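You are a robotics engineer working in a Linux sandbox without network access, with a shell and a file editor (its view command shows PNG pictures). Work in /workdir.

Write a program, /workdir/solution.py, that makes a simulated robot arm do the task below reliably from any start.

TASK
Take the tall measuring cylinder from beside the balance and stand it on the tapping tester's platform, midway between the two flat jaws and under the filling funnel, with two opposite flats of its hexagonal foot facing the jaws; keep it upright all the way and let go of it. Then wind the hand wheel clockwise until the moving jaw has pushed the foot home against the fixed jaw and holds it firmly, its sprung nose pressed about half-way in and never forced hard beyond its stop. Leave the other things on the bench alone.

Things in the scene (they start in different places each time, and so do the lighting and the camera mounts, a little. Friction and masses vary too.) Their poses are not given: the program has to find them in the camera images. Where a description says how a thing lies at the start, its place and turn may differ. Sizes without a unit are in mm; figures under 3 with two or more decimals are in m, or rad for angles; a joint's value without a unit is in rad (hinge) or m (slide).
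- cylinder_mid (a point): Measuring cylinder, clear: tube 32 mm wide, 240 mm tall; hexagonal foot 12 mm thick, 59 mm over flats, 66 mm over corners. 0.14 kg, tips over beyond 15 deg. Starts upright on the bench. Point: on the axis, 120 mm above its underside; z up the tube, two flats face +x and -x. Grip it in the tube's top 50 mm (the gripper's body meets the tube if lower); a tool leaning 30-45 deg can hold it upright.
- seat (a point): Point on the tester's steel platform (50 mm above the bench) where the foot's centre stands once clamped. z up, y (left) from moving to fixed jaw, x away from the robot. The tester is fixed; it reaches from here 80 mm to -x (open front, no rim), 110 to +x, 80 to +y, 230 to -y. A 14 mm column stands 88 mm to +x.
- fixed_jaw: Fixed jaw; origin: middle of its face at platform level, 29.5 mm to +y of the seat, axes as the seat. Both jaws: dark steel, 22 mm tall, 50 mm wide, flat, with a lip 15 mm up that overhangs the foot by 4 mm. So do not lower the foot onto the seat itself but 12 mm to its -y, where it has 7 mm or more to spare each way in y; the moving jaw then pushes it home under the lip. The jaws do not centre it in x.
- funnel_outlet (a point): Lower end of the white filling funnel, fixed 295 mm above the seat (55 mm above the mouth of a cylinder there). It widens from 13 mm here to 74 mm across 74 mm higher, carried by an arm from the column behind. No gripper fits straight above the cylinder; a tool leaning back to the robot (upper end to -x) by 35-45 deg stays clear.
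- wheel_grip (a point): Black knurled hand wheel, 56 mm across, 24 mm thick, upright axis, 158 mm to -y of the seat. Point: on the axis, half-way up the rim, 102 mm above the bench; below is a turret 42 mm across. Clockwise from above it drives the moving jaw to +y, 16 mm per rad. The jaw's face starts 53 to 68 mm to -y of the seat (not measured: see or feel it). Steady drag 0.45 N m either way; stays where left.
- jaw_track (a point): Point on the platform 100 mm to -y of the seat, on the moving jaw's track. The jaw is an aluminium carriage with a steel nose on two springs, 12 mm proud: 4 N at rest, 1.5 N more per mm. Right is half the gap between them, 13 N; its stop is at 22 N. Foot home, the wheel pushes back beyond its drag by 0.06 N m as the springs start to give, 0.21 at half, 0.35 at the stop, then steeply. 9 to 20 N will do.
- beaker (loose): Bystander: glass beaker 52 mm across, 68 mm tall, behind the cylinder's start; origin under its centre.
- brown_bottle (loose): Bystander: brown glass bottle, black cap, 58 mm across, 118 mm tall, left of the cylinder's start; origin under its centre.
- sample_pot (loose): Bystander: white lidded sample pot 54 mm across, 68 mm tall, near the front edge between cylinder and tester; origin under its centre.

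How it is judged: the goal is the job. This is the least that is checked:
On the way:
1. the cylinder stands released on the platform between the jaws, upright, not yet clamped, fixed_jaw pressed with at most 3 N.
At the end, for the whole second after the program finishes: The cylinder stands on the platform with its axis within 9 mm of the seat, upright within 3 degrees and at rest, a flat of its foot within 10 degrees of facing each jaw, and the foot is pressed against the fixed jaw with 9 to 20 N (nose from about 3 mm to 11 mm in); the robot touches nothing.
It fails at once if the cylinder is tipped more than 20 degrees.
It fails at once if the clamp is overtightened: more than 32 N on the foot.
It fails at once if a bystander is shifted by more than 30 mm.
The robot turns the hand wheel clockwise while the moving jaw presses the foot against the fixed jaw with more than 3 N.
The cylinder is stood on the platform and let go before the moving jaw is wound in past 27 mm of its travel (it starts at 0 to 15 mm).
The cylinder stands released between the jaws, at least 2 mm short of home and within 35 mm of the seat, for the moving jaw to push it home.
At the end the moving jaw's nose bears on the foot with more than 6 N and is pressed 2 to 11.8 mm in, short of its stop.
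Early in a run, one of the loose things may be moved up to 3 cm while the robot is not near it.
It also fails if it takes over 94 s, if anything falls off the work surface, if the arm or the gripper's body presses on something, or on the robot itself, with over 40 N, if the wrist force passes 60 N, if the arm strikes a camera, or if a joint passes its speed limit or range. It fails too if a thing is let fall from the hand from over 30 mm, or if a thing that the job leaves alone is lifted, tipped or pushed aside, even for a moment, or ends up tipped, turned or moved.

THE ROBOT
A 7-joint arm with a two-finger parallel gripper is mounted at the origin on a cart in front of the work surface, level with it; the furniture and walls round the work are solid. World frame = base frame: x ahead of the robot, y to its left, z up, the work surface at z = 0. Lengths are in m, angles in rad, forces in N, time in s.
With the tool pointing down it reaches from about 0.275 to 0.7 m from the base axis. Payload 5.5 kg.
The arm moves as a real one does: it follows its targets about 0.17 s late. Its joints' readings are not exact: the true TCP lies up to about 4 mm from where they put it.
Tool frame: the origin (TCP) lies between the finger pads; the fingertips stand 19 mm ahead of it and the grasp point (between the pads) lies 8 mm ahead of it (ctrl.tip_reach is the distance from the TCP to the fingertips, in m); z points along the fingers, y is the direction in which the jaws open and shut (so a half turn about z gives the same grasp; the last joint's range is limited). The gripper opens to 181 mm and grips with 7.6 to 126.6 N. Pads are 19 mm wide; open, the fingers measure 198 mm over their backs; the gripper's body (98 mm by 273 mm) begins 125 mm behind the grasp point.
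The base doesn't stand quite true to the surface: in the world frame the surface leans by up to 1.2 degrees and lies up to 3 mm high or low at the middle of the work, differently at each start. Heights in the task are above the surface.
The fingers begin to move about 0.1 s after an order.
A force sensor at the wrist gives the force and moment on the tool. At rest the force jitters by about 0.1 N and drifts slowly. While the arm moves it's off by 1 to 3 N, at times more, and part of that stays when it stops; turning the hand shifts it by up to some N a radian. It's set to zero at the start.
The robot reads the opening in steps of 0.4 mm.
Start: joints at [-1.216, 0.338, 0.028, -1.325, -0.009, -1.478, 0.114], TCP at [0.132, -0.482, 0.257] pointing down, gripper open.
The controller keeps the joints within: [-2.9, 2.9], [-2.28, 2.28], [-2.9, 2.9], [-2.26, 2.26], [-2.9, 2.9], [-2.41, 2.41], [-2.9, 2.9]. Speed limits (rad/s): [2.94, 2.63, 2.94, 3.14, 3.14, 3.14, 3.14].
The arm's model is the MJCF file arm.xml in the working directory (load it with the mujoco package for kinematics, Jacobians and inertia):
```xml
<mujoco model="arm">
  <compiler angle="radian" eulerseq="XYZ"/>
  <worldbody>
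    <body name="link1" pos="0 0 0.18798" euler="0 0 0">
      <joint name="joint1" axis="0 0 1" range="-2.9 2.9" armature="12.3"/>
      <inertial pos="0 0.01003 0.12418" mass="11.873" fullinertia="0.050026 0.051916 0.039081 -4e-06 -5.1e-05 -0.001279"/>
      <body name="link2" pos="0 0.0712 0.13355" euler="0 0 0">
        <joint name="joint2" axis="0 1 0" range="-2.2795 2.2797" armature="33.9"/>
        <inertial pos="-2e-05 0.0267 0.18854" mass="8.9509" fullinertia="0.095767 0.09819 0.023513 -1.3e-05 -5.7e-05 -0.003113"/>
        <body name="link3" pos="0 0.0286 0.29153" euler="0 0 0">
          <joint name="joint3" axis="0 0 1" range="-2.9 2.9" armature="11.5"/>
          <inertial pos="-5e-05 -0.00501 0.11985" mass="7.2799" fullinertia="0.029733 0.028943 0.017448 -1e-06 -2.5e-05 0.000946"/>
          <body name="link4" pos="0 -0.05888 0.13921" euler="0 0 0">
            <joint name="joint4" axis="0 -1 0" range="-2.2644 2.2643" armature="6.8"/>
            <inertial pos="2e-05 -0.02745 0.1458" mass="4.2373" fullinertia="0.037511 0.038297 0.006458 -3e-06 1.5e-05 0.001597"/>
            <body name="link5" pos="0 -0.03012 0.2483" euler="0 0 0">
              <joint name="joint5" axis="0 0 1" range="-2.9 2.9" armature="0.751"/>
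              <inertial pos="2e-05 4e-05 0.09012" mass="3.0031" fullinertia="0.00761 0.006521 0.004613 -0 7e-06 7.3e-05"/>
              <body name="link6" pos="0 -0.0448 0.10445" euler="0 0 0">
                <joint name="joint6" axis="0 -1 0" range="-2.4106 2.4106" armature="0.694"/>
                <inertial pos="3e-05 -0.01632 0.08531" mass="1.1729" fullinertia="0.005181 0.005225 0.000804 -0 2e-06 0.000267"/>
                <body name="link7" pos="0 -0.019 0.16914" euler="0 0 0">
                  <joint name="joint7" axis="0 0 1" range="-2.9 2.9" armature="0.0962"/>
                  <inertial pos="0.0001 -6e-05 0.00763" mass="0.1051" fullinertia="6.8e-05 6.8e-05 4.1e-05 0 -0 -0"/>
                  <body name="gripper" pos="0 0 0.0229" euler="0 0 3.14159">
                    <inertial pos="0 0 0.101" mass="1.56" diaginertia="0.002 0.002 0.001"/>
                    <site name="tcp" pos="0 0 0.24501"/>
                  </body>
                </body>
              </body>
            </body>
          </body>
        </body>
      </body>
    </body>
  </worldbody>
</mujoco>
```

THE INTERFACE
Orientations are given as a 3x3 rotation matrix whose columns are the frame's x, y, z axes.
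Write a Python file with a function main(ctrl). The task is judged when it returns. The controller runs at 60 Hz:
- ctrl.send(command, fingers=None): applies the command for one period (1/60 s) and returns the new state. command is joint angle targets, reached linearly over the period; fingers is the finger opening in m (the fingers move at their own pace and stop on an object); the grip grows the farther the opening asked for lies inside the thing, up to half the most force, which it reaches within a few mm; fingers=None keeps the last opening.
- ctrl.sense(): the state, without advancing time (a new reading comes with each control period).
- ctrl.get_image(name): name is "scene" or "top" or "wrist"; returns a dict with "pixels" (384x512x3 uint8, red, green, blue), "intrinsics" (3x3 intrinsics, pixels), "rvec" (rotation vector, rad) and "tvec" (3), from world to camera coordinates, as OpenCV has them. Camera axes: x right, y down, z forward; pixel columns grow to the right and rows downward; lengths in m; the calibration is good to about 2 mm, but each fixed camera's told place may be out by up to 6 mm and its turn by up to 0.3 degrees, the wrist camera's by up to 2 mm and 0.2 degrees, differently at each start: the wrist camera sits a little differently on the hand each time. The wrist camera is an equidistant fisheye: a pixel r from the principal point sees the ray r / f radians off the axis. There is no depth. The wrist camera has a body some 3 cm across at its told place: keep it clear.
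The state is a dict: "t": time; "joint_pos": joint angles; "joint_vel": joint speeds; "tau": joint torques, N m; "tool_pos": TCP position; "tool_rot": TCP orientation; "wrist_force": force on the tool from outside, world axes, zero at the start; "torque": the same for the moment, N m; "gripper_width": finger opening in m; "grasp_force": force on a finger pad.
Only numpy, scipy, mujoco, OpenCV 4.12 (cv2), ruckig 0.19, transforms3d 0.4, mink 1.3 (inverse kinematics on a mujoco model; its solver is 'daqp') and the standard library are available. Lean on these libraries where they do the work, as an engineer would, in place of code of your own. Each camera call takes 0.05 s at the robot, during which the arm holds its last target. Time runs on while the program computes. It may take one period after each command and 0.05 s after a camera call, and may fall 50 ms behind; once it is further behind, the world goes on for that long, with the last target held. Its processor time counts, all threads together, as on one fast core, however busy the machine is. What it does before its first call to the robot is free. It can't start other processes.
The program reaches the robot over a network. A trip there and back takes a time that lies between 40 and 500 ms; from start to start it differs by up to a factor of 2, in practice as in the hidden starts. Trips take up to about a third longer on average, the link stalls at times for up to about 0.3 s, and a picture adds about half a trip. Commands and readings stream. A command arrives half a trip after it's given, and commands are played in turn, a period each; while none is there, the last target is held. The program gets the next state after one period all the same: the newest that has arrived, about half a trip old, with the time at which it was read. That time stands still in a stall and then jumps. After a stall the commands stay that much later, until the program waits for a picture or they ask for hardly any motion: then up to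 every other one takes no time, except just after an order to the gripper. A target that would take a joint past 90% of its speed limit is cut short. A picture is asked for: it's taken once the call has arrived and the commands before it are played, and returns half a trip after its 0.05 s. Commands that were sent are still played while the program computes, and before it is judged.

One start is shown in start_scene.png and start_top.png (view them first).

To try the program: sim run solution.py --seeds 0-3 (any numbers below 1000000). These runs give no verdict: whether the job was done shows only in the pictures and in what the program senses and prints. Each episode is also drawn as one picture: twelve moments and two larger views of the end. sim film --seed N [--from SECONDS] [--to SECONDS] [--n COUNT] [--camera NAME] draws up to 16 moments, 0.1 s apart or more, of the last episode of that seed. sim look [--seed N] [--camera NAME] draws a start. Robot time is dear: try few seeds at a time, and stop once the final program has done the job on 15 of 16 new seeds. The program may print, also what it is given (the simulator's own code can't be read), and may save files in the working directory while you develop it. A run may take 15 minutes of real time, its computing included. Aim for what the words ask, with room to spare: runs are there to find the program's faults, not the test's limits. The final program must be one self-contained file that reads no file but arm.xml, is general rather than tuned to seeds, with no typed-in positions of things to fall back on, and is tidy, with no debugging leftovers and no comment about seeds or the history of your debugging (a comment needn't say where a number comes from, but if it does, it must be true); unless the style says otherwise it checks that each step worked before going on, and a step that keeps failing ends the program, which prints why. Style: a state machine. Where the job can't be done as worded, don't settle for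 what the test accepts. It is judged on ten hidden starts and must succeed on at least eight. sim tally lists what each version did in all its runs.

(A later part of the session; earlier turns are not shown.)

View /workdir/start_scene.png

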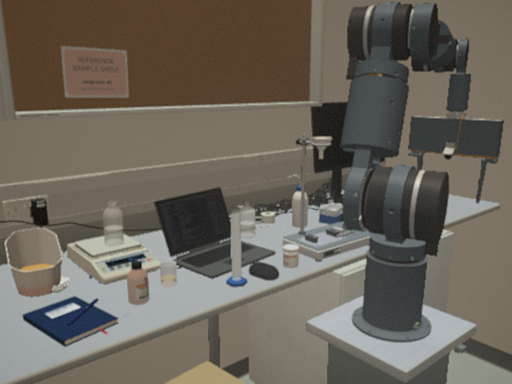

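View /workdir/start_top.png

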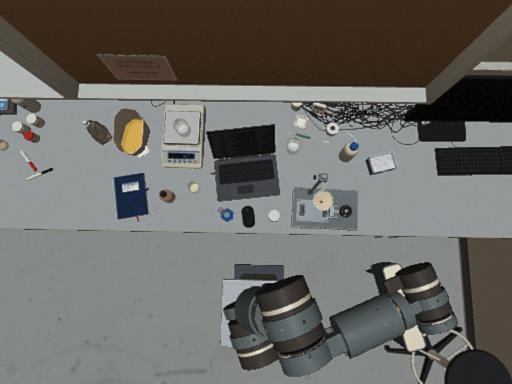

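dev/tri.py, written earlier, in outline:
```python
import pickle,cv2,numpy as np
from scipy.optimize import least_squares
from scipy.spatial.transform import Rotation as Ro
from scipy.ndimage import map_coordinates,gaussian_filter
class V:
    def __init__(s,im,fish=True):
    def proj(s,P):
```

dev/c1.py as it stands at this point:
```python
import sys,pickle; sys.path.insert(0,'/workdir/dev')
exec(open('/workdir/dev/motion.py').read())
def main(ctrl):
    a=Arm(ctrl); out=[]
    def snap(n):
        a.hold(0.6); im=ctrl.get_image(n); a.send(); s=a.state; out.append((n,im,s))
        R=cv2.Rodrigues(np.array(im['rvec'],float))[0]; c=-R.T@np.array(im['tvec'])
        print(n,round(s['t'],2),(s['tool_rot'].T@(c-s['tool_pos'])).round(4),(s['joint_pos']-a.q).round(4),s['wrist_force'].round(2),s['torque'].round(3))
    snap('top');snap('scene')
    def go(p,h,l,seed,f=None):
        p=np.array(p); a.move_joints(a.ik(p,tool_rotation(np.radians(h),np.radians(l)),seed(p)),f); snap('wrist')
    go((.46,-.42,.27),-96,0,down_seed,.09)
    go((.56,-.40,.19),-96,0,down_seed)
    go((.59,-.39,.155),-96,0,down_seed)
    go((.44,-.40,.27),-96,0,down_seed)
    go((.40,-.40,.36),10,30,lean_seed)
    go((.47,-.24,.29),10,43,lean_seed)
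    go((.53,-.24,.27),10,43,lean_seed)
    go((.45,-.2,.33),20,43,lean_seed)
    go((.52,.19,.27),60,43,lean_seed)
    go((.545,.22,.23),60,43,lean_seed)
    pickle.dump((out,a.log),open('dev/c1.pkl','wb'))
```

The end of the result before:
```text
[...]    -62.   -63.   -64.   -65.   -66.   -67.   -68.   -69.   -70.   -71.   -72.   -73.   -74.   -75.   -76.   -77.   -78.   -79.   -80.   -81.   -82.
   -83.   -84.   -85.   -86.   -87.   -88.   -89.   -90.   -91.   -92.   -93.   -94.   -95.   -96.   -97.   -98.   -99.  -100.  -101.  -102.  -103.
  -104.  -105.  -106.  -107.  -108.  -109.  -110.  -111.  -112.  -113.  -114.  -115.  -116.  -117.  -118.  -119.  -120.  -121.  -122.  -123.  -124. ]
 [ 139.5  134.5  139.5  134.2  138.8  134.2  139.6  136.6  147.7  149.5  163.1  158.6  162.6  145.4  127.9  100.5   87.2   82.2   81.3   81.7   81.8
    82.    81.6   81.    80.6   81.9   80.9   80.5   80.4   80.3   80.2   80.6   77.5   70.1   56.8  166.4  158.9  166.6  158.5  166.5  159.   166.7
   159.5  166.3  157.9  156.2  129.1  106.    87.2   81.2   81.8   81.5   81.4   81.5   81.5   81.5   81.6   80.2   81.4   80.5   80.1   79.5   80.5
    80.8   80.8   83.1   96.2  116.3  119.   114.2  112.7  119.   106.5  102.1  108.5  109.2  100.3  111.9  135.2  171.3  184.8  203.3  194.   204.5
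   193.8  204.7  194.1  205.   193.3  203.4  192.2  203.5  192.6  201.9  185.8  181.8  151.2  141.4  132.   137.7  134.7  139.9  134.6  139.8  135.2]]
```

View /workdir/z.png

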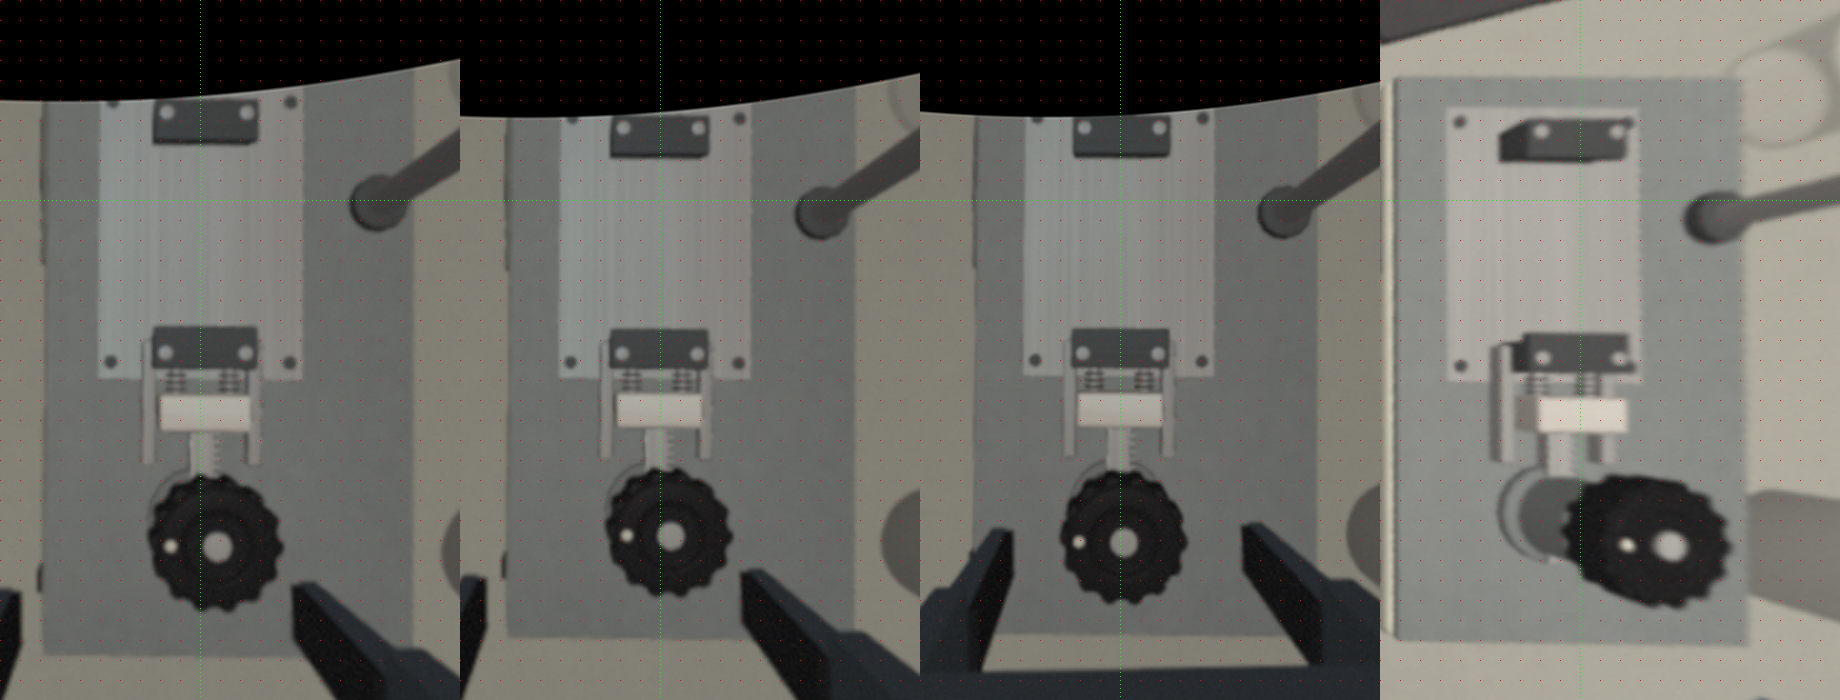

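```bash
cd /workdir; cat > dev/ba.py <<'E'
import sys; sys.path.insert(0,'dev')
from tri import *
import copy
O,R=pickle.load(open('dev/T0.pkl','rb'))
M={'s-+':(-45,48,0,-1,3),'s--':(-45,-82,0,-1,3),'s+-':(45,-82,0,-1,3),'s++':(45,48,0,-1,3),'f-':(-18.5,36,21,1,3),'f+':(18.5,36,21,1,3),'n-':(-19,-77,22,1,3),'n+':(18,-77,22,1,3),'hub':(-1,-158,64.6,1,6),'dot':(-20.5,-157.5,65,1,3)}
obs=[]
for j,(k,(x,y,z,sg,r)) in enumerate(M.items()):
    P=R@np.array([x,y,z])/1000+O
    for i,v in enumerate(vs):
        if k in('s++',) and i>3: continue
        if k in('f+','n+') and i>3: continue
        gx=np.arange(-80,81)*.000125*(2 if r>5 else 1); G=P+np.stack([*np.meshgrid(gx,gx),np.zeros((161,161))],-1); u=v.proj(G)
        if u[80,80,1]<5: continue
        pa=map_coordinates(v.g,[u[...,1],u[...,0]],order=3,mode='nearest'); s=14
        d=sg*(gaussian_filter(pa,s*.8)-gaussian_filter(pa,s*1.2))[50:111,50:111]; a,b=np.unravel_index(d.argmax(),d.shape)
        obs.append((i,j,u[a+50,b+50]))
P0=np.array([R@np.array(m[:3])/1000+O for m in M.values()]); n=len(M)
def views(x):
    out=[]
    for i,v in enumerate(vs):
        w=copy.copy(v); e=x[3*n:3*n+6]+x[3*n+6+6*i:3*n+12+6*i]; D=Ro.from_rotvec(e[:3]).as_matrix(); w.R=D@v.R; w.t=D@v.t+e[3:]; out.append(w)
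    return out
def f(x):
    W=views(x); P=x[:3*n].reshape(-1,3)
    return np.r_[np.concatenate([W[i].proj(P[j])-u for i,j,u in obs])/.15,x[3*n:3*n+6]/.004,x[3*n+6:]/.0015]
r=least_squares(f,np.r_[P0.ravel(),np.zeros(6+48)],x_scale=.001,loss='soft_l1'); print(np.std(r.fun[:2*len(obs)])*.15, r.x[3*n:].reshape(-1,6)*1000)
out=dict(zip(M,r.x[:3*n].reshape(-1,3)))
S=np.array([out[k] for k in ['s-+','s--','s+-','s++']]); y=S[0]+S[3]-S[1]-S[2]; y/=np.linalg.norm(y); x=S[2]+S[3]-S[0]-S[1]; x-=y*(x@y); x/=np.linalg.norm(x); R=np.c_[x,y,np.cross(x,y)]
O=S.mean(0); O=O+y*((out['hub']-O)@y+.158)
print(O*1000,Ro.from_matrix(R).as_euler('xyz',degrees=True))
for k in out: print(k,(out[k]-O)@R*1000)
W=views(r.x)
for z in (.018,.022,.024):
 for i in (0,1,2,3,5,6):
  ys=np.arange(50,-130,-.25); G=np.stack([*np.meshgrid(np.arange(-5,5,.5),ys),np.full((720,20),z*1000)],-1)/1000
  u=W[i].proj(G@R.T+O); p=map_coordinates(W[i].g,[u[...,1],u[...,0]],order=3).mean(1); d=np.gradient(gaussian_filter(p,2))*4
  print(z,i,[(float(ys[k]),int(d[k])) for k in range(1,719) if abs(d[k])>7 and abs(d[k])>=abs(d[k-1]) and abs(d[k])>abs(d[k+1])])
E
python dev/ba.py
```

```text
0.08464410129929364 [[-0.3 -3.7 -3.9  0.4 -0.3  0.5]
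 [-0.2  0.7 -0.4  0.1 -0.1  0.2]
 [ 0.1  0.5 -1.6 -0.  -0.5  0.7]
 [-0.2 -1.1  0.6  0.2 -0.8  0.8]
 [ 0.2  0.5  0.   0.3  0.1  0.3]
 [ 0.6  0.7 -0.8  0.7 -0.6 -0.1]
 [ 0.  -1.1  0.7 -0.3  0.7 -0.5]
 [-0.6 -0.3  0.  -0.3  0.6 -0.7]
 [-0.  -0.6  0.6 -0.6  0.5 -0.6]]
[ 612.3 -238.6   50.8] [ 0.2  0.  -8.1]
s-+ [-45.   52.9  -0.4]
s-- [-45.3 -80.1   0.4]
s+- [ 45.3 -79.9  -0.4]
s++ [45.  52.8  0.4]
f- [-20.   38.9  22.3]
f+ [17.7 38.6 23.3]
n- [-19.7 -75.7  22.1]
n+ [ 18.2 -75.7  21.9]
hub [  -0.3 -158.    64.5]
dot [ -19.8 -157.8   65.3]
0.018 0 [(47.25, -20), (28.0, -7), (24.75, 28), (-62.75, -22), (-84.75, 28), (-90.0, -9), (-96.0, 18), (-112.25, -14)]
0.018 1 [(48.5, 76), (47.0, -21), (28.0, -11), (25.0, 36), (-63.0, -27), (-83.5, 31), (-88.5, -11), (-96.25, 23), (-112.5, -16)]
0.018 2 [(47.0, 44), (27.75, -12), (25.0, 39), (-63.0, -27), (-83.5, 29), (-87.75, -14), (-96.5, 28), (-113.0, -13)]
0.018 3 [(47.25, -20), (25.5, 28), (-62.75, -20), (-84.0, 25), (-89.0, -9), (-96.0, 19), (-112.5, -12)]
0.018 5 [(47.5, -23), (28.25, -7), (24.75, 31), (-63.0, -25), (-83.75, 22), (-95.5, 24), (-113.0, -16)]
0.018 6 [(47.5, -23), (27.75, -10), (24.5, 36), (-63.0, -26), (-83.25, 23), (-88.75, -11), (-96.0, 24), (-113.0, -19)]
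0.022 0 [(45.5, -20), (26.5, -8), (23.25, 29), (-63.5, -22), (-85.0, 29), (-90.25, -9), (-96.25, 20), (-112.25, -15)]
0.022 1 [(47.0, 77), (45.25, -22), (26.5, -11), (23.75, 36), (-63.25, -28), (-83.5, 31), (-88.5, -11), (-96.25, 23), (-112.25, -16)]
0.022 2 [(45.25, 44), (26.5, -12), (23.75, 39), (-63.25, -27), (-83.5, 29), (-87.5, -14), (-96.25, 28), (-112.5, -13)]
0.022 3 [(45.75, -20), (24.25, 27), (-63.25, -20), (-84.25, 24), (-89.0, -9), (-96.0, 20), (-112.5, -13)]
0.022 5 [(45.75, -23), (23.5, 30), (-63.25, -24), (-83.5, 19), (-95.25, 25), (-113.25, -23)]
0.022 6 [(45.75, -24), (26.25, -10), (23.25, 36), (-63.25, -26), (-83.25, 20), (-89.0, -11), (-95.25, 24), (-112.75, -23)]
0.024 0 [(44.75, -20), (26.0, -8), (22.75, 29), (-63.75, -22), (-85.25, 28), (-90.5, -9), (-96.25, 20), (-112.5, -15)]
0.024 1 [(46.25, 77), (44.5, -22), (26.0, -11), (23.0, 36), (-63.25, -28), (-83.75, 31), (-88.5, -11), (-96.25, 23), (-112.25, -16)]
0.024 2 [(44.5, 45), (25.75, -12), (23.25, 39), (-63.25, -27), (-83.5, 29), (-87.5, -14), (-96.0, 29), (-112.25, -13)]
0.024 3 [(45.0, -20), (23.5, 27), (-63.5, -20), (-84.25, 23), (-89.25, -9), (-96.0, 20), (-112.5, -14)]
0.024 5 [(44.75, -23), (22.75, 29), (-63.5, -24), (-83.5, 18), (-95.25, 24), (-113.0, -25), (-128.5, 8)]
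0.024 6 [(44.75, -24), (25.75, -9), (22.5, 35), (-63.5, -25), (-83.25, 19), (-89.0, -10), (-90.75, 7), (-92.25, -7), (-95.0, 24), (-112.75, -25)]
```

```bash
cd /workdir; cat > solution.py <<'E'
"""Stand the measuring cylinder on the tapping tester and clamp it with the hand wheel.

The top camera finds the tester and the cylinder roughly; the wrist camera measures them.
The cylinder is held with the wrist camera on the underside of the leaning tool, so that one
picture shows the foot and the jaws together.  The nose's compression is the travel of the
carriage (read from the white dot on the wheel) less the travel of the nose (read from its
screws); the wrist moment guards against overtightening.
"""
from dataclasses import dataclass

import cv2
import mink
import mujoco
import numpy as np
from scipy.interpolate import CubicSpline
from scipy.ndimage import gaussian_filter1d, map_coordinates
from scipy.optimize import least_squares
from scipy.spatial.transform import Rotation, Slerp

cv2.setNumThreads(1)

MM = 1e-3
DEG = np.pi / 180
DT = 1 / 60
UP = np.array([0.0, 0.0, 1.0])

# Robot
JOINT_RANGE = np.array([2.9, 2.28, 2.9, 2.26, 2.9, 2.41, 2.9])
JOINT_SPEED = np.array([1.2, 1.0, 1.2, 1.3, 1.7, 1.7, 2.2])
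GRASP_POINT = 8 * MM            # ahead of the TCP
REACH = 0.80                    # nothing the job needs lies farther from the base
FORCE_LIMIT = 30.0              # wrist force at which any move is given up

# Cylinder
FOOT_APOTHEM = 29.5 * MM
FOOT_HEIGHT = 12 * MM
TUBE_RADIUS = 16 * MM
TUBE_HEIGHT = 240 * MM
GRIP_HEIGHT = 213 * MM
LEAN = 43 * DEG

# Tester, in the seat's frame
PLATFORM_HEIGHT = 50 * MM
SET_DOWN = np.array([0, -12, 0]) * MM
WHEEL = np.array([0, -158, 52]) * MM
WHEEL_RADIUS = 28 * MM
JAW_PER_RAD = 16 * MM
NOSE_TARGET = 6 * MM            # half the gap behind the nose
STROKE = 42 * DEG               # either way from square; beyond, the gripper's body nears the funnel
STOP_MOMENT = 0.45 + 0.35       # drag plus the springs at their stop

# Marks on the tester, measured in wrist pictures: place, radius, +1 bright or -1 dark
HUB = np.array([0, -158, 64.5]) * MM
MARKS = [(np.array(place) * MM, radius * MM, sign) for place, radius, sign in [
    ((0, -158, 64.5), 6, +1),                                   # wheel hub
    ((-45.2, -80, 0), 3, -1), ((45.2, -80, 0), 3, -1),          # platform screws
    ((-45.2, 53, 0), 3, -1), ((45.2, 53, 0), 3, -1),
    ((-19, 38.7, 22.5), 3, +1), ((19, 38.7, 22.5), 3, +1)]]     # fixed jaw screws
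NOSE_SCREWS = np.array([[-19, -9, 22.5], [19, -9, 22.5]]) * MM  # from the nose's face
DOT_RADIUS = 19.5 * MM          # of the circle on which the wheel's white dot runs


class StepFailed(Exception):
    """A step did not work; it may be tried again."""


class Abort(Exception):
    """Going on could do harm."""


def require(condition, message):
    if not condition:
        raise StepFailed(message)


# ---------------------------------------------------------------- geometry

@dataclass
class Frame:
    pos: np.ndarray
    rot: np.ndarray

    def to_world(self, points):
        return np.asarray(points) @ self.rot.T + self.pos

    def to_local(self, points):
        return (np.asarray(points) - self.pos) @ self.rot

    def moved(self, shift, turn=(0, 0, 0)):
        """This frame shifted and turned along and about its own axes."""
        return Frame(self.to_world(shift), self.rot @ Rotation.from_rotvec(turn).as_matrix())

    @property
    def yaw(self):
        return np.arctan2(self.rot[1, 0], self.rot[0, 0])


def wrap(angle, period=2 * np.pi):
    return (angle + period / 2) % period - period / 2


def azimuth(point):
    return np.arctan2(point[1], point[0])


def flat(angle):
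    """Horizontal unit vectors at the given angles."""
    angle = np.asarray(angle)
    return np.stack([np.cos(angle), np.sin(angle), np.zeros(angle.shape)], -1)


def circle(count):
    return flat(np.arange(count) * 2 * np.pi / count)


def grid(xs, ys, z=0.0):
    x, y = np.meshgrid(xs, ys, indexing='ij')
    return np.stack([x, y, np.full(x.shape, z)], -1)


def span(half_width, step):
    count = round(half_width / step)
    return np.arange(-count, count + 1) * step


def peak(values):
    return np.unravel_index(np.argmax(values), values.shape)


def tool_frame(frame, point, heading, lean):
    """The TCP frame that puts the grasp point at a point of `frame`, the fingers leaning
    towards `heading` and the wrist camera on the side away from it."""
    rot = frame.rot @ Rotation.from_euler('ZY', [heading, np.pi - lean]).as_matrix()
    return Frame(frame.to_world(point) - GRASP_POINT * rot[:, 2], rot)


# ---------------------------------------------------------------- vision

class View:
    """A picture with its calibration."""

    def __init__(self, image, fisheye):
        self.rgb = np.asarray(image['pixels'], np.float32)
        self.grey = self.rgb.mean(2)
        self.blue = (self.rgb[..., 2] - self.rgb[..., 0]) / (self.rgb[..., 2] + self.rgb[..., 0] + 30)
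        self.intrinsics = np.asarray(image['intrinsics'], float)
        rot = cv2.Rodrigues(np.asarray(image['rvec'], float))[0].T
        self.camera = Frame(-rot @ np.ravel(image['tvec']), rot)
        self.fisheye = fisheye

    def project(self, points):
        local = self.camera.to_local(points)
        off_axis = np.hypot(local[..., 0], local[..., 1]) + 1e-12
        scale = np.arctan2(off_axis, local[..., 2]) / off_axis if self.fisheye else 1 / local[..., 2]
        return local[..., :2] * scale[..., None] * np.diag(self.intrinsics)[:2] + self.intrinsics[:2, 2]

    def shows(self, points, margin=5):
        pixels = self.project(points)
        return np.all((pixels > margin) & (pixels < np.array(self.grey.shape[::-1]) - 1 - margin), -1)

    def sample(self, channel, points):
        return read_pixels(channel, self.project(points))

    def spot_map(self, frame, centre, radius, sign, half_width, step):
        """How much a round spot stands out at each node of a square grid about `centre`."""
        pad = round(3 * radius / step)
        axis = span(half_width + pad * step, step)
        patch = self.sample(self.grey, frame.to_world(centre + grid(axis, axis)))
        inner, outer = (cv2.GaussianBlur(patch, (0, 0), k * radius / step) for k in (0.5, 0.8))
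        return (sign * (inner - outer) / (outer + 10))[pad:-pad, pad:-pad]


def read_pixels(channel, pixels):
    return map_coordinates(channel, [pixels[..., 1], pixels[..., 0]], order=1, mode='nearest')


def bench_points(z):
    """Grid nodes at height z that lie ahead of the robot and within its reach."""
    nodes = grid(np.arange(0.25, REACH, 4 * MM), span(REACH, 4 * MM), z).reshape(-1, 3)
    return nodes[np.hypot(nodes[:, 0], nodes[:, 1]) < REACH]


def spot_tester(top):
    """Rough seat frame: a black disc of the wheel's size with the dark fixed jaw where it belongs."""
    nodes = bench_points(PLATFORM_HEIGHT + HUB[2])
    nodes = nodes[top.sample(top.grey, nodes + [0.6 * WHEEL_RADIUS, 0, 0]) < 70]
    inside = top.sample(top.grey, nodes[:, None] + 0.65 * WHEEL_RADIUS * circle(12))
    outside = top.sample(top.grey, nodes[:, None] + 1.35 * WHEEL_RADIUS * circle(12))
    discs = np.sort(outside)[:, 2] - np.sort(inside)[:, -3]
    jaw = grid(span(18 * MM, 9 * MM), [35 * MM], 22 * MM).reshape(-1, 3)
    around = np.array([[-40, 30, 0], [-40, 45, 0], [0, 10, 0], [-15, 10, 0], [0, 66, 0], [15, 66, 0]]) * MM
    best, best_score = None, 0.0
    for i in np.argsort(-discs)[:8]:
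        for yaw in span(35 * DEG, 1 * DEG):
            seat = Frame(nodes[i], Rotation.from_rotvec(yaw * UP).as_matrix()).moved(-HUB)
            contrast = (top.sample(top.grey, seat.to_world(around)).mean()
                        - top.sample(top.grey, seat.to_world(jaw)).mean())
            score = max(discs[i], 0) * contrast
            if score > best_score:
                best, best_score = seat, score
    require(best_score > 300, 'the top camera does not show the tester')
    return best


def spot_cylinder(top):
    """Rough place of the cylinder: a bright blue ring of the foot's size with no blue round it."""
    nodes = bench_points(FOOT_HEIGHT)
    nodes = nodes[top.sample(top.blue, nodes + [-0.75 * FOOT_APOTHEM, 0, 0]) > 0.08]
    require(len(nodes), 'the top camera shows nothing blue')
    ring = top.sample(top.blue, nodes[:, None] + 0.8 * FOOT_APOTHEM * circle(12))
    outside = top.sample(top.blue, nodes[:, None] + 1.5 * FOOT_APOTHEM * circle(12))
    score = ring.mean(1) - np.sort(outside)[:, -3] - 0.5 * top.sample(top.blue, nodes)
    require(score.max() > 0.08, "the top camera does not show the cylinder's foot")
    return nodes[np.argmax(score)] - FOOT_HEIGHT * UP


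def search_tester(view, guess):
    """The shift and turn of a rough seat frame at which most marks fall on their spots."""
    step, half_width = 1 * MM, 24 * MM
    best, best_score = guess, -np.inf
    for yaw in span(6 * DEG, 1.5 * DEG):
        frame = guess.moved(HUB, yaw * UP).moved(-HUB)
        score = sum(np.clip(view.spot_map(frame, *mark, half_width, step), 0, 0.08) for mark in MARKS)
        score = cv2.GaussianBlur(score, (0, 0), 1.0)
        if score.max() > best_score:
            best_score = score.max()
            best = frame.moved([*(np.array(peak(score)) * step - half_width), 0])
    return best


def find_spot(view, frame, centre, radius, sign, half_width=4 * MM):
    """The middle of a spot near `centre`, in `frame`; None if it is not seen."""
    step = radius / 12
    response = view.spot_map(frame, centre, radius, sign, half_width, step)
    index = np.array(peak(response))
    if response.max() < 0.025 or index.min() == 0 or index.max() == len(response) - 1:
        return None
    place = centre + [*((index - len(response) // 2) * step), 0]
    return place if view.shows(frame.to_world(place)) else None


def fit_tester(view, guess, tilt_doubt=0.1 * DEG, least_marks=3):
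    """The seat frame that puts the marks where a wrist picture shows them."""
    frame = guess
    doubt = np.array([10 * MM, 10 * MM, 4 * MM, tilt_doubt, tilt_doubt, 3 * DEG])
    for _ in range(2):
        found = [(mark[0], find_spot(view, frame, *mark)) for mark in MARKS]
        found = [pair for pair in found if pair[1] is not None]
        require(len(found) >= least_marks, "too few of the tester's marks are seen")
        places, spots = map(np.array, zip(*found))
        pixels = view.project(frame.to_world(spots))

        def misfit(x):
            return view.project(guess.moved(x[:3], x[3:]).to_world(places)) - pixels

        x = least_squares(lambda x: np.r_[misfit(x).ravel() / 0.25, x / doubt], np.zeros(6),
                          x_scale=doubt, loss='soft_l1', max_nfev=25).x
        frame = guess.moved(x[:3], x[3:])
    require(np.sum(np.linalg.norm(misfit(x), axis=1) < 1.0) >= least_marks, "the tester's marks do not fit")
    return frame


def find_nose(view, seat):
    """The y of the moving jaw's face in the seat's frame."""
    middle, step = np.array([0, -48 * MM, 0]), 0.25 * MM
    ys = span(24 * MM, step)
    maps = [view.spot_map(seat, middle + screw, 3 * MM, +1, ys[-1], step) for screw in NOSE_SCREWS]
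    near_axis = np.abs(ys) <= 1.5 * MM
    lines = [response[near_axis].max(0) for response in maps]
    top = seat.to_world(middle + grid([0.0], ys, NOSE_SCREWS[0, 2])[0] + [0, NOSE_SCREWS[0, 1], 0])
    steel = view.sample(view.grey, top)
    score = (lines[0] + lines[1]) * (steel < 1.4 * steel.min())
    require(score.max() > 0.06, 'the moving jaw is not seen')
    return middle[1] + ys[np.argmax(score)]


def find_dot(view, seat):
    """The angle of the wheel's white dot in the seat's frame."""
    angles = np.arange(0, 2 * np.pi, 0.5 * DEG)
    radii = DOT_RADIUS + span(1.5 * MM, 0.5 * MM)
    ring = view.sample(view.grey, seat.to_world(HUB + radii[:, None, None] * flat(angles))).mean(0)
    ring = gaussian_filter1d(ring, 8, mode='wrap')
    require(ring.max() > 1.8 * np.median(ring), "the wheel's dot is not seen")
    return angles[np.argmax(ring)]


def search_foot(view, guess):
    """The frame near `guess` at which a hexagon covers the most blue; x is normal to a flat."""
    axis = span(50 * MM, 2 * MM)
    nodes = grid(axis, axis, FOOT_HEIGHT / 2).reshape(-1, 1, 3)
    ring = view.sample(view.blue, guess.to_world(nodes + 0.85 * FOOT_APOTHEM * circle(16))) > 0.15
    outside = view.sample(view.blue, guess.to_world(nodes + 1.35 * FOOT_APOTHEM * circle(16))) > 0.15
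    score = ring.mean(1) - outside.mean(1)
    require(score.max() > 0.5, "the wrist camera does not show the cylinder's foot")
    centre = nodes[score > score.max() - 0.07, 0].mean(0)
    angles = np.arange(0, 2 * np.pi, 3 * DEG)
    rim = view.sample(view.blue, guess.to_world(centre + 1.1 * FOOT_APOTHEM * flat(angles)))
    corner = np.angle(np.sum((rim - rim.mean()) * np.exp(6j * angles))) / 6
    return guess.moved([centre[0], centre[1], 0], wrap(corner + 30 * DEG, 60 * DEG) * UP)


def fit_foot(view, guess, height_doubt):
    """The frame of the foot's underside, from its outline in the red channel."""
    start = frame = search_foot(view, guess)
    doubt = np.array([20 * MM, 20 * MM, height_doubt, 20 * DEG])
    normals = np.repeat(circle(6), 9, 0)
    along = np.cross(UP, normals)
    rim = FOOT_APOTHEM * normals + np.tile(span(12 * MM, 3 * MM), 6)[:, None] * along
    for half_width in (5.0, 3.0, 2.0):
        eye = frame.to_local(view.camera.pos)
        far = np.sum((eye - rim) * normals, 1) < 0
        points = rim + FOOT_HEIGHT * far[:, None] * UP
        sight = flat(azimuth(eye))
        clear = (points @ sight > 0) | (np.abs(points @ np.cross(UP, sight)) > TUBE_RADIUS + 3 * MM)

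        pixels = view.project(frame.to_world(points))
        tangent = view.project(frame.to_world(points + MM * along)) - pixels
        outward = np.stack([-tangent[:, 1], tangent[:, 0]], 1) / np.linalg.norm(tangent, axis=1)[:, None]
        offsets = span(half_width, 0.1)
        lines = pixels[:, None] + offsets[:, None] * outward[:, None]
        red = view.rgb[..., 0]
        rise = read_pixels(red, lines + outward[:, None]) - read_pixels(red, lines - outward[:, None])
        index = np.argmax(gaussian_filter1d(rise, 4, axis=1, mode='nearest'), 1)
        edges = lines[np.arange(len(lines)), index]
        strength = rise.max(1)
        good = (clear & view.shows(frame.to_world(points)) & (index > 0) & (index < len(offsets) - 1)
                & (strength > max(15, 0.55 * np.percentile(strength, 80)))
                & (read_pixels(view.blue, edges - 2.5 * outward) > 0.12))
        require(good.sum() >= 15, "too little of the foot's outline is seen")

        def misfit(x):
            seen = view.project(start.moved(x[:3], x[3] * UP).to_world(points[good]))
            return np.sum((seen - edges[good]) * outward[good], 1)

        x = least_squares(lambda x: np.r_[misfit(x) / 0.5, x / doubt], np.zeros(4),
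                          x_scale=doubt, loss='soft_l1', max_nfev=25).x
        frame = start.moved(x[:3], x[3] * UP)
    require(np.median(np.abs(misfit(x))) < 0.6, "the foot's outline does not fit")
    return frame


# ---------------------------------------------------------------- motion

def leaning_posture(point):
    """Joint angles from which to solve for a leaning tool; joint 3 is kept."""
    return np.array([azimuth(point) + 0.4, 0.4, -0.9, -1.7, 1.1, -1.0, 1.7])


def upright_posture(point):
    """Joint angles from which to solve for a tool pointing down; joint 3 is kept."""
    return np.array([azimuth(point), 0.5, 0.0, -1.3, 0.0, -1.4, -2.0])


def ease(duration):
    """Minimum-jerk progress from 0 to 1, one value per period."""
    u = np.linspace(0, 1, int(np.ceil(duration / DT)) + 1)[1:]
    return u ** 3 * (10 - 15 * u + 6 * u ** 2)


class Arm:
    EASE_PEAK = 1.875           # top speed of `ease` over its mean speed

    def __init__(self, ctrl):
        self.ctrl = ctrl
        model = mujoco.MjModel.from_xml_path('arm.xml')
        self.config = mink.Configuration(model)
        self.tool_task = mink.FrameTask('tcp', 'site', position_cost=10.0, orientation_cost=3.0,
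                                        lm_damping=0.02)
        self.swivel_task = mink.PostureTask(model, cost=0.1 * np.eye(7)[2])
        self.limits = [mink.ConfigurationLimit(model, min_distance_from_limits=0.04)]
        self.state = ctrl.sense()
        self.q = np.array(self.state['joint_pos'])

    @property
    def tool(self):
        """The TCP frame last commanded."""
        self.config.update(self.q)
        pose = self.config.get_transform_frame_to_world('tcp', 'site')
        return Frame(pose.translation(), pose.rotation().as_matrix())

    @property
    def force(self):
        return np.array(self.state['wrist_force'])

    def solve(self, tool, seed):
        self.config.update(seed)
        self.swivel_task.set_target(seed)
        self.tool_task.set_target(
            mink.SE3.from_rotation_and_translation(mink.SO3.from_matrix(tool.rot), tool.pos))
        for _ in range(60):
            step = mink.solve_ik(self.config, [self.tool_task, self.swivel_task], 1.0, 'daqp',
                                 damping=1e-6, limits=self.limits)
            self.config.integrate_inplace(step / max(1.0, np.abs(step).max() / 0.3), 1.0)
            if np.abs(step).max() < 1e-3:
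                break
        require(np.linalg.norm(self.tool_task.compute_error(self.config)) < 1e-3,
                f'the tool cannot reach {np.round(tool.pos, 3)}')
        return self.config.q

    def send(self, q, fingers=None):
        self.q = np.array(q)
        self.state = self.ctrl.send(self.q, fingers)

    def hold(self, duration):
        for _ in range(round(duration / DT)):
            self.send(self.q)

    def mean_force(self, duration=0.15):
        readings = []
        for _ in range(round(duration / DT)):
            self.send(self.q)
            readings.append(self.force)
        return np.mean(readings, 0)

    def wait_until(self, condition, timeout):
        for _ in range(round(timeout / DT)):
            self.send(self.q)
            if condition():
                return True
        return False

    def settle(self):
        """Wait until the readings show the arm at rest at its target."""
        self.hold(0.3)
        self.wait_until(lambda: np.abs(self.state['joint_pos'] - self.q).max() < 0.003
                        and np.abs(self.state['joint_vel']).max() < 0.01, 1.5)

    def look(self, camera='wrist'):
        self.hold(0.4)
        view = View(self.ctrl.get_image(camera), fisheye=camera == 'wrist')
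        self.send(self.q)
        return view

    def follow(self, path, fingers=None):
        for q in path:
            self.send(q, fingers)
            if np.linalg.norm(self.force) > FORCE_LIMIT:
                self.send(self.state['joint_pos'])
                raise Abort('the tool has run into something')

    def move_joints(self, goal, fingers=None):
        duration = max(0.6, self.EASE_PEAK * np.max(np.abs(goal - self.q) / JOINT_SPEED))
        self.follow(self.q + ease(duration)[:, None] * (goal - self.q), fingers)

    def move_line(self, goal, speed=0.3, fingers=None):
        """Move the TCP straight to `goal`, no faster than `speed`."""
        start = self.tool
        knots = np.linspace(0, 1, 13)
        rots = Slerp([0, 1], Rotation.from_matrix([start.rot, goal.rot]))(knots).as_matrix()
        joints = [self.q]
        for u, rot in zip(knots[1:], rots[1:]):
            joints.append(self.solve(Frame(start.pos + u * (goal.pos - start.pos), rot), joints[-1]))
        spline = CubicSpline(knots, joints)
        least = max(np.linalg.norm(goal.pos - start.pos) / speed,
                    np.max(np.abs(spline(knots, 1)) / JOINT_SPEED))
        self.follow(spline(ease(max(0.5, self.EASE_PEAK * least))), fingers)

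    def shift(self, offset, speed=0.3):
        tool = self.tool
        self.move_line(Frame(tool.pos + offset, tool.rot), speed)

    def open(self, width):
        self.send(self.q, width)
        require(self.wait_until(lambda: self.state['gripper_width'] > width - 4 * MM, 3.0),
                'the fingers do not open')

    def grip(self, width, squeeze):
        """Close on something `width` wide; tells whether it is held."""
        self.send(self.q, width - squeeze)
        self.wait_until(lambda: self.state['grasp_force'] > 5
                        and self.state['gripper_width'] < width + 2 * MM, 3.0)
        self.hold(0.3)
        return self.holds(width)

    def holds(self, width):
        return self.state['grasp_force'] > 5 and abs(self.state['gripper_width'] - width) < 4 * MM


# ---------------------------------------------------------------- the job

class Job:
    """State machine: each state is a method that returns the next state, or None at the end.
    A state that raises StepFailed is entered again, up to ATTEMPTS times."""

    ATTEMPTS = 3
    TIME_LIMIT = 90.0
    TUBE_OPENING = 80 * MM
    WHEEL_OPENING = 76 * MM
    WHEEL_HOVER = 40 * MM

    def __init__(self, ctrl):
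        self.arm = Arm(ctrl)
        self.seat = None            # the tester's frame
        self.foot = None            # the frame of the cylinder's underside, when last seen
        self.foot_in_tool = None    # the same while it is held, in the TCP frame
        self.grasp_heading = None   # in the foot's frame
        self.place_heading = None   # in the seat's frame
        self.wheel = None           # frame on the wheel's axis, where the grasp point goes
        self.stroke_start = None    # tool headings on the wheel, in the seat's frame
        self.heading = None
        self.dot = None             # angle of the wheel's dot, when last seen
        self.carriage = None        # y at which the nose's face would be with its springs free
        self.nose = None            # y of the nose's face

    def run(self):
        state, failures = self.locate, 0
        while state is not None:
            try:
                if self.arm.state['t'] > self.TIME_LIMIT:
                    raise Abort('out of time')
                state, failures = state(), 0
            except (StepFailed, Abort) as error:
                failures += 1
                self.report(f'{state.__name__} failed: {error}')
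                if isinstance(error, Abort) or failures == self.ATTEMPTS:
                    self.report('giving up')
                    return

    def report(self, message):
        print(f"{self.arm.state['t']:5.1f} s  {message}")

    def foot_error(self):
        """Where the foot is from its set-down place, and its turn from facing the jaws."""
        return (self.seat.to_local(self.foot.pos) - SET_DOWN,
                wrap(self.foot.yaw - self.seat.yaw - 90 * DEG, 60 * DEG))

    def report_foot(self, label):
        offset, turn = self.foot_error()
        self.report(f'{label}: foot at {np.round((offset + SET_DOWN) / MM, 1)} mm from the seat, '
                    f'turned {turn / DEG:.1f} deg')

    # ---- finding things

    def locate(self):
        top = self.arm.look('top')
        self.seat = spot_tester(top)
        self.foot = Frame(spot_cylinder(top), np.eye(3))
        return self.survey_tester

    def survey_tester(self):
        heading = azimuth(self.seat.pos) + 35 * DEG - self.seat.yaw
        tool = tool_frame(self.seat, [0, -0.03, 0.215] - 0.09 * flat(heading), heading, LEAN)
        self.arm.move_joints(self.arm.solve(tool, leaning_posture(tool.pos)), self.TUBE_OPENING)
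        view = self.arm.look()
        self.seat = fit_tester(view, search_tester(view, self.seat), tilt_doubt=0.8 * DEG, least_marks=5)
        self.report(f'seat at {np.round(self.seat.pos, 3)}, turned {self.seat.yaw / DEG:.1f} deg')
        on_bench = self.seat.to_local(self.foot.pos) * [1, 1, 0] - PLATFORM_HEIGHT * UP
        self.foot = self.seat.moved(on_bench)
        self.arm.shift(-0.05 * flat(heading + self.seat.yaw) + 0.04 * UP)
        return self.survey_cylinder

    def survey_cylinder(self):
        heading = azimuth(self.foot.pos) + 48 * DEG - self.foot.yaw
        tool = tool_frame(self.foot, 0.27 * UP - 0.09 * flat(heading), heading, LEAN)
        self.arm.move_joints(self.arm.solve(tool, leaning_posture(tool.pos)))
        self.foot = fit_foot(self.arm.look(), self.foot, height_doubt=3 * MM)

        # The foot's flats tie the heading at the grasp to the heading at the tester, up to a
        # sixth of a turn.  Both give way from what suits the arm best.
        grasp = azimuth(self.foot.pos) + 48 * DEG - self.foot.yaw
        place = azimuth(self.seat.pos) + 35 * DEG - self.seat.yaw
        mismatch = wrap(place - 90 * DEG - grasp, 60 * DEG)
        self.grasp_heading = grasp + 0.65 * mismatch
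        self.place_heading = place - 0.35 * mismatch
        return self.grasp_cylinder

    # ---- moving the cylinder

    def grasp_cylinder(self):
        arm = self.arm
        arm.open(self.TUBE_OPENING)
        grasp = tool_frame(self.foot, GRIP_HEIGHT * UP, self.grasp_heading, LEAN)
        arm.move_line(grasp.moved(-0.065 * UP))
        self.foot = fit_foot(arm.look(), self.foot, height_doubt=3 * MM)
        self.report(f'cylinder at {np.round(self.foot.pos, 3)}')
        arm.move_line(tool_frame(self.foot, GRIP_HEIGHT * UP, self.grasp_heading, LEAN), speed=0.15)
        arm.hold(0.2)
        require(arm.grip(2 * TUBE_RADIUS, squeeze=6 * MM), 'the tube is not between the fingers')
        self.note_foot_in_tool()
        return self.carry

    def note_foot_in_tool(self):
        tool = self.arm.tool
        self.foot_in_tool = Frame(tool.to_local(self.foot.pos), tool.rot.T @ self.foot.rot)

    def held_foot(self):
        tool = self.arm.tool
        return Frame(tool.to_world(self.foot_in_tool.pos), tool.rot @ self.foot_in_tool.rot)

    def bring_foot(self, offset, speed):
        """Move the held foot to an offset from its set-down place, flats facing the jaws."""
        self.foot = self.held_foot()
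        heading = azimuth(self.arm.tool.rot[:, 2] @ self.foot.rot)
        turn = self.place_heading + wrap(90 * DEG + heading - self.place_heading, 60 * DEG)
        rot = tool_frame(self.seat, np.zeros(3), turn, LEAN).rot
        self.arm.move_line(Frame(self.seat.to_world(SET_DOWN + offset) - rot @ self.foot_in_tool.pos, rot),
                           speed)

    def look_at_held_foot(self, height_doubt):
        require(self.arm.holds(2 * TUBE_RADIUS), 'the cylinder is no longer held')
        view = self.arm.look()
        self.seat = fit_tester(view, self.seat)
        self.foot = fit_foot(view, self.held_foot(), height_doubt)
        self.note_foot_in_tool()

    def carry(self):
        bench = self.seat.moved(-PLATFORM_HEIGHT * UP)
        self.arm.shift((0.13 - bench.to_local(self.held_foot().pos)[2]) * bench.rot[:, 2], speed=0.25)
        require(self.arm.holds(2 * TUBE_RADIUS), 'the cylinder slipped out')
        self.bring_foot(np.array([-0.12, 0.03, 0.065]), speed=0.4)
        return self.enter_tester

    def enter_tester(self):
        self.bring_foot(np.array([-0.05, 0, 0.04]), speed=0.15)
        self.look_at_held_foot(height_doubt=2 * MM)
        self.report_foot('before the jaws')
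        self.bring_foot(np.array([-0.048, 0, 0.009]), speed=0.1)
        return self.set_down

    def set_down(self):
        arm = self.arm
        self.bring_foot(7 * MM * UP, speed=0.08)
        self.look_at_held_foot(height_doubt=1.5 * MM)
        self.report_foot('between the jaws')
        self.bring_foot(2.5 * MM * UP, speed=0.03)
        arm.settle()
        free = arm.mean_force()
        start = arm.q
        tool = arm.tool
        end = arm.solve(Frame(tool.pos - 9 * MM * self.seat.rot[:, 2], tool.rot), start)
        for q in np.linspace(start, end, round(4.0 / DT)):
            arm.send(q)
            if arm.force[2] - free[2] > 2.0:
                break
        else:
            raise StepFailed('the foot does not meet the platform')
        arm.move_joints(np.array(arm.state['joint_pos']))

        view = arm.look()
        self.seat = fit_tester(view, self.seat)
        self.foot = fit_foot(view, self.standing_foot(), height_doubt=0.3 * MM)
        self.note_foot_in_tool()
        self.report_foot('set down')
        offset, turn = self.foot_error()
        require(np.abs(offset).max() < 3 * MM and abs(turn) < 4 * DEG, 'the foot is off its place')
        return self.release

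    def standing_foot(self):
        return self.seat.moved(SET_DOWN, 90 * DEG * UP)

    def release(self):
        self.arm.open(self.TUBE_OPENING)
        back = [0, 0, GRIP_HEIGHT + 0.02] - 0.08 * flat(self.place_heading)
        self.arm.move_line(tool_frame(self.seat, SET_DOWN + back, self.place_heading, LEAN), speed=0.2)
        return self.check_standing

    def check_standing(self):
        view = self.arm.look()
        self.seat = fit_tester(view, self.seat)
        self.foot = fit_foot(view, self.standing_foot(), height_doubt=0.3 * MM)
        self.report_foot('released')
        offset, turn = self.foot_error()
        require(abs(offset[0]) < 7 * MM and abs(offset[1]) < 9 * MM and abs(turn) < 10 * DEG,
                'the cylinder does not stand where the jaw can push it home')
        return self.go_to_wheel

    # ---- winding the wheel

    def go_to_wheel(self):
        """Turn the hand upright in the free space in front of the wheel."""
        arm = self.arm
        staging = WHEEL + [-0.13, -0.04, 0.13]
        arm.move_line(tool_frame(self.seat, staging + [0.02, 0.04, 0.06], self.place_heading, LEAN))
        tool = tool_frame(self.seat, staging, -90 * DEG, 0.0)
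        arm.move_joints(arm.solve(tool, upright_posture(tool.pos)), self.WHEEL_OPENING)
        self.wheel = self.seat.moved(WHEEL + 2 * MM * UP)
        self.heading = -90 * DEG
        return self.centre_on_wheel

    def wheel_tool(self, height=0.0):
        return tool_frame(self.wheel, height * UP, self.heading, 0.0)

    def turn_free(self, heading):
        """Turn the open hand about its axis."""
        self.arm.move_joints(self.arm.q - (heading - self.heading) * np.eye(7)[6])
        self.heading = heading

    def centre_on_wheel(self):
        """See the hub at both ends of the stroke: the wrist camera's mounting error turns
        with the hand and the hub does not, which tells the two apart."""
        arm = self.arm
        arm.move_line(self.wheel_tool(self.WHEEL_HOVER))
        self.stroke_start = min(-90 * DEG + STROKE, self.heading + arm.q[6] + JOINT_RANGE[6] - 0.08)
        rows, hubs = [], []
        for heading in (-90 * DEG - STROKE, self.stroke_start):
            self.turn_free(heading)
            view = arm.look()
            self.seat = fit_tester(view, search_tester(view, self.seat))
            hub = find_spot(view, self.seat, *MARKS[0])
            require(hub is not None, "the wheel's hub is not seen")
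            ray = self.wheel.to_local(self.seat.to_world(hub)) - self.wheel.to_local(view.camera.pos)
            eye = self.wheel.to_local(view.camera.pos)
            hubs.append((eye + ray * (HUB[2] - WHEEL[2] - eye[2]) / ray[2])[:2])
            rows.append(np.c_[np.eye(2), Rotation.from_rotvec(heading * UP).as_matrix()[:2, :2]])
        centre, mounting = np.linalg.solve(np.vstack(rows), np.concatenate(hubs)).reshape(2, 2)
        require(np.linalg.norm(mounting) < 7 * MM, 'the two views of the hub disagree')
        height = self.wheel.to_local(self.seat.to_world(WHEEL + 2 * MM * UP))[2]
        self.wheel = self.wheel.moved([*centre, height])
        self.dot = find_dot(view, self.seat)
        self.nose = self.carriage = find_nose(view, self.seat)
        self.report(f'jaw at {self.nose / MM:.1f} mm; wheel {np.round(centre / MM, 1)} mounting {np.round(mounting / MM, 1)} {height / MM:.1f}')
        require(-72 * MM < self.nose < -49 * MM, 'the moving jaw is not where it should start')
        arm.move_line(self.wheel_tool(), speed=0.1)
        return self.grip_wheel

    def grip_wheel(self):
        arm = self.arm
        arm.open(self.WHEEL_OPENING)
        self.turn_free(self.stroke_start)
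        arm.settle()
        self.free_force = arm.mean_force()
        self.free_moment = arm.state['torque'][2]
        require(arm.grip(2 * WHEEL_RADIUS, squeeze=6 * MM), 'the wheel is not between the fingers')
        return self.wind

    def read_jaw(self):
        view = self.arm.look()
        self.seat = fit_tester(view, self.seat)
        dot, self.nose = find_dot(view, self.seat), find_nose(view, self.seat)
        self.carriage -= JAW_PER_RAD * wrap(dot - self.dot)
        self.dot = dot
        self.report(f'jaw at {self.nose / MM:.1f} mm, nose {(self.carriage - self.nose) / MM:.1f} mm in')
        return view

    def turn_wheel(self, angle, speed):
        """Turn the gripped wheel clockwise."""
        arm = self.arm
        start = arm.q
        for u in ease(max(0.6, arm.EASE_PEAK * abs(angle) / speed)):
            arm.follow([start + u * angle * np.eye(7)[6]])
        self.heading -= angle

    def wind(self):
        pressed = self.carriage - self.nose
        if abs(pressed - NOSE_TARGET) < 0.8 * MM:
            return self.let_go_of_wheel
        if pressed > 1.5 * MM:
            wanted, speed = (NOSE_TARGET - pressed) / JAW_PER_RAD, 0.4
        else:
            wanted, speed = (-FOOT_APOTHEM + NOSE_TARGET / 2 - self.carriage) / JAW_PER_RAD, 0.9
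        room = self.heading + 90 * DEG + STROKE
        if room < min(wanted, 5 * DEG):
            return self.grip_wheel
        self.turn_wheel(min(wanted, room), speed)
        self.read_jaw()
        return self.wind

    def let_go_of_wheel(self):
        self.arm.open(self.WHEEL_OPENING)
        self.heading = -90 * DEG
        self.arm.shift(self.WHEEL_HOVER * self.wheel.rot[:, 2], speed=0.15)
        self.arm.move_line(self.wheel_tool(self.WHEEL_HOVER))
        return self.check_clamped

    def check_clamped(self):
        view = self.read_jaw()
        self.foot = fit_foot(view, self.seat.moved(np.zeros(3), 90 * DEG * UP), height_doubt=0.3 * MM)
        self.report_foot('clamped')
        return None


def main(ctrl):
    Job(ctrl).run()
E
cat > dev/mk.sh <<'E'
#!/bin/bash
# solution + recorder
cd /workdir; cat solution.py > dev/rec.py; cat >> dev/rec.py <<'F'

import pickle as _p, hashlib as _h
class _Rec:
    def __init__(s,c): s.c=c; s.ims=[]; s.log=[]; s.tip_reach=c.tip_reach
    def sense(s): return s.c.sense()
    def send(s,q,f=None):
        st=s.c.send(q,f); s.log.append((np.array(q),f,st)); return st
    def get_image(s,n):
        im=s.c.get_image(n); s.ims.append((n,im,s.c.sense())); return im
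_main=main
def main(ctrl):
    r=_Rec(ctrl)
    try: _main(r)
    finally:
        k=_h.md5(np.asarray(r.ims[0][1]['tvec']).tobytes()).hexdigest()[:6]; print('rec',k)
        _p.dump((r.ims,r.log),open('/workdir/dev/r_%s.pkl'%k,'wb'))
F
E
chmod +x dev/mk.sh
cat > dev/t2.py <<'E'
import sys,pickle,time; sys.path.insert(0,'.')
from solution import *
np.set_printoptions(precision=4,suppress=True,linewidth=150)
o,_=pickle.load(open('dev/c1.pkl','rb'))
t=time.time();top=View(o[0][1],False); s=spot_tester(top); c=spot_cylinder(top); print(s.pos,s.yaw/DEG,c,time.time()-t)
for n,im,st in o[2:10]:
    v=View(im,True); t=time.time()
    try:
        f=fit_tester(v,search_tester(v,s),.8*DEG); print(f.pos,Rotation.from_matrix(f.rot).as_euler('xyz',degrees=True),find_nose(v,f),find_dot(v,f)/DEG,time.time()-t)
    except StepFailed as e: print(e)
for n,im,st in o[10:]:
    t=time.time();f=fit_foot(View(im,True),Frame(c,np.eye(3)),.003); print(f.pos,f.yaw/DEG,time.time()-t)
for i in [1,3,5,7,9,10,11,12,13,14,15,16]:
    im=dict(o[0][1]); im['pixels']=cv2.imread(f'pics/look_{i}.png')[...,::-1]; top=View(im,False)
    s=spot_tester(top); w=s.to_world(WHEEL); print(i,s.pos,round(s.yaw/DEG),w,np.hypot(*w[:2]).round(3),spot_cylinder(top))
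# wash bottle
sc=View(o[1][1],False); top=View(o[0][1],False)
print(least_squares(lambda P:np.r_[top.project(P)-[357.3,143.7],sc.project(P)-[294.5,182.5]],[.7,-.4,.2]).x)
E
python dev/t2.py
```

```text
[ 0.6093 -0.2352  0.05  ] -7.0 [0.582 0.284 0.   ] 0.3787853717803955
[ 0.6101 -0.2381  0.0498] [ 0.0322 -0.2998 -7.6833] -0.06675 179.0 0.3323855400085449
[ 0.6103 -0.2378  0.0494] [ 0.0168 -0.1801 -7.6266] -0.06675 180.0 0.29048752784729004
[ 0.6105 -0.2377  0.0493] [-0.3433 -0.0708 -7.7412] -0.067 181.0 0.30515384674072266
[ 0.6108 -0.238   0.0492] [ 0.1503 -0.2997 -7.8006] -0.06675 179.5 0.2893867492675781
[ 0.612 -0.239  0.048] [ 0.1518 -0.0033 -7.6168] -0.067 178.0 0.2893106937408447
[ 0.612  -0.2409  0.0517] [ 0.1015  0.1338 -7.9063] -0.06675 178.5 0.2685813903808594
[ 0.6125 -0.2405  0.0514] [-0.0121 -0.1744 -7.9774] -0.06675 179.5 0.29225635528564453
[ 0.6132 -0.2411  0.0508] [-0.0108  0.0043 -8.0268] -0.06675 180.0 0.2708742618560791
[ 0.5905  0.2701 -0.0065] 6.758401342761734 0.08657979965209961
[ 0.5893  0.2691 -0.0049] 6.945161533743408 0.0833427906036377
1 [ 0.576  -0.1875  0.05  ] 8 [ 0.598 -0.344  0.102] 0.69 [0.534 0.372 0.   ]
3 [ 0.6355 -0.2181  0.05  ] -2 [ 0.63  -0.376  0.102] 0.734 [0.45 0.38 0.  ]
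5 [ 0.5152 -0.23    0.05  ] 1 [ 0.518 -0.388  0.102] 0.647 [0.534 0.304 0.   ]
7 [ 0.609  -0.2064  0.05  ] -4 [ 0.598 -0.364  0.102] 0.7 [0.522 0.368 0.   ]
9 [ 0.5543 -0.2502  0.05  ] -3 [ 0.546 -0.408  0.102] 0.682 [0.554 0.34  0.   ]
10 [ 0.5488 -0.23    0.05  ] -1 [ 0.546 -0.388  0.102] 0.67 [0.566 0.308 0.   ]
11 [ 0.521  -0.1784  0.05  ] -4 [ 0.51  -0.336  0.102] 0.611 [0.538 0.376 0.   ]
12 [ 0.5307 -0.1752  0.05  ] 7 [ 0.55  -0.332  0.102] 0.642 [0.51  0.288 0.   ]
13 [ 0.5072 -0.262   0.05  ] 1 [ 0.51  -0.42   0.102] 0.661 [0.554 0.4   0.   ]
14 [ 0.578 -0.234  0.05 ] 0 [ 0.578 -0.392  0.102] 0.698 [0.458 0.328 0.   ]
15 [ 0.5025 -0.2709  0.05  ] -6 [ 0.486 -0.428  0.102] 0.648 [0.53  0.408 0.   ]
16 [ 0.5627 -0.1879  0.05  ] -9 [ 0.538 -0.344  0.102] 0.639 [0.574 0.276 0.   ]
[ 0.7564 -0.4487  0.1671]
```

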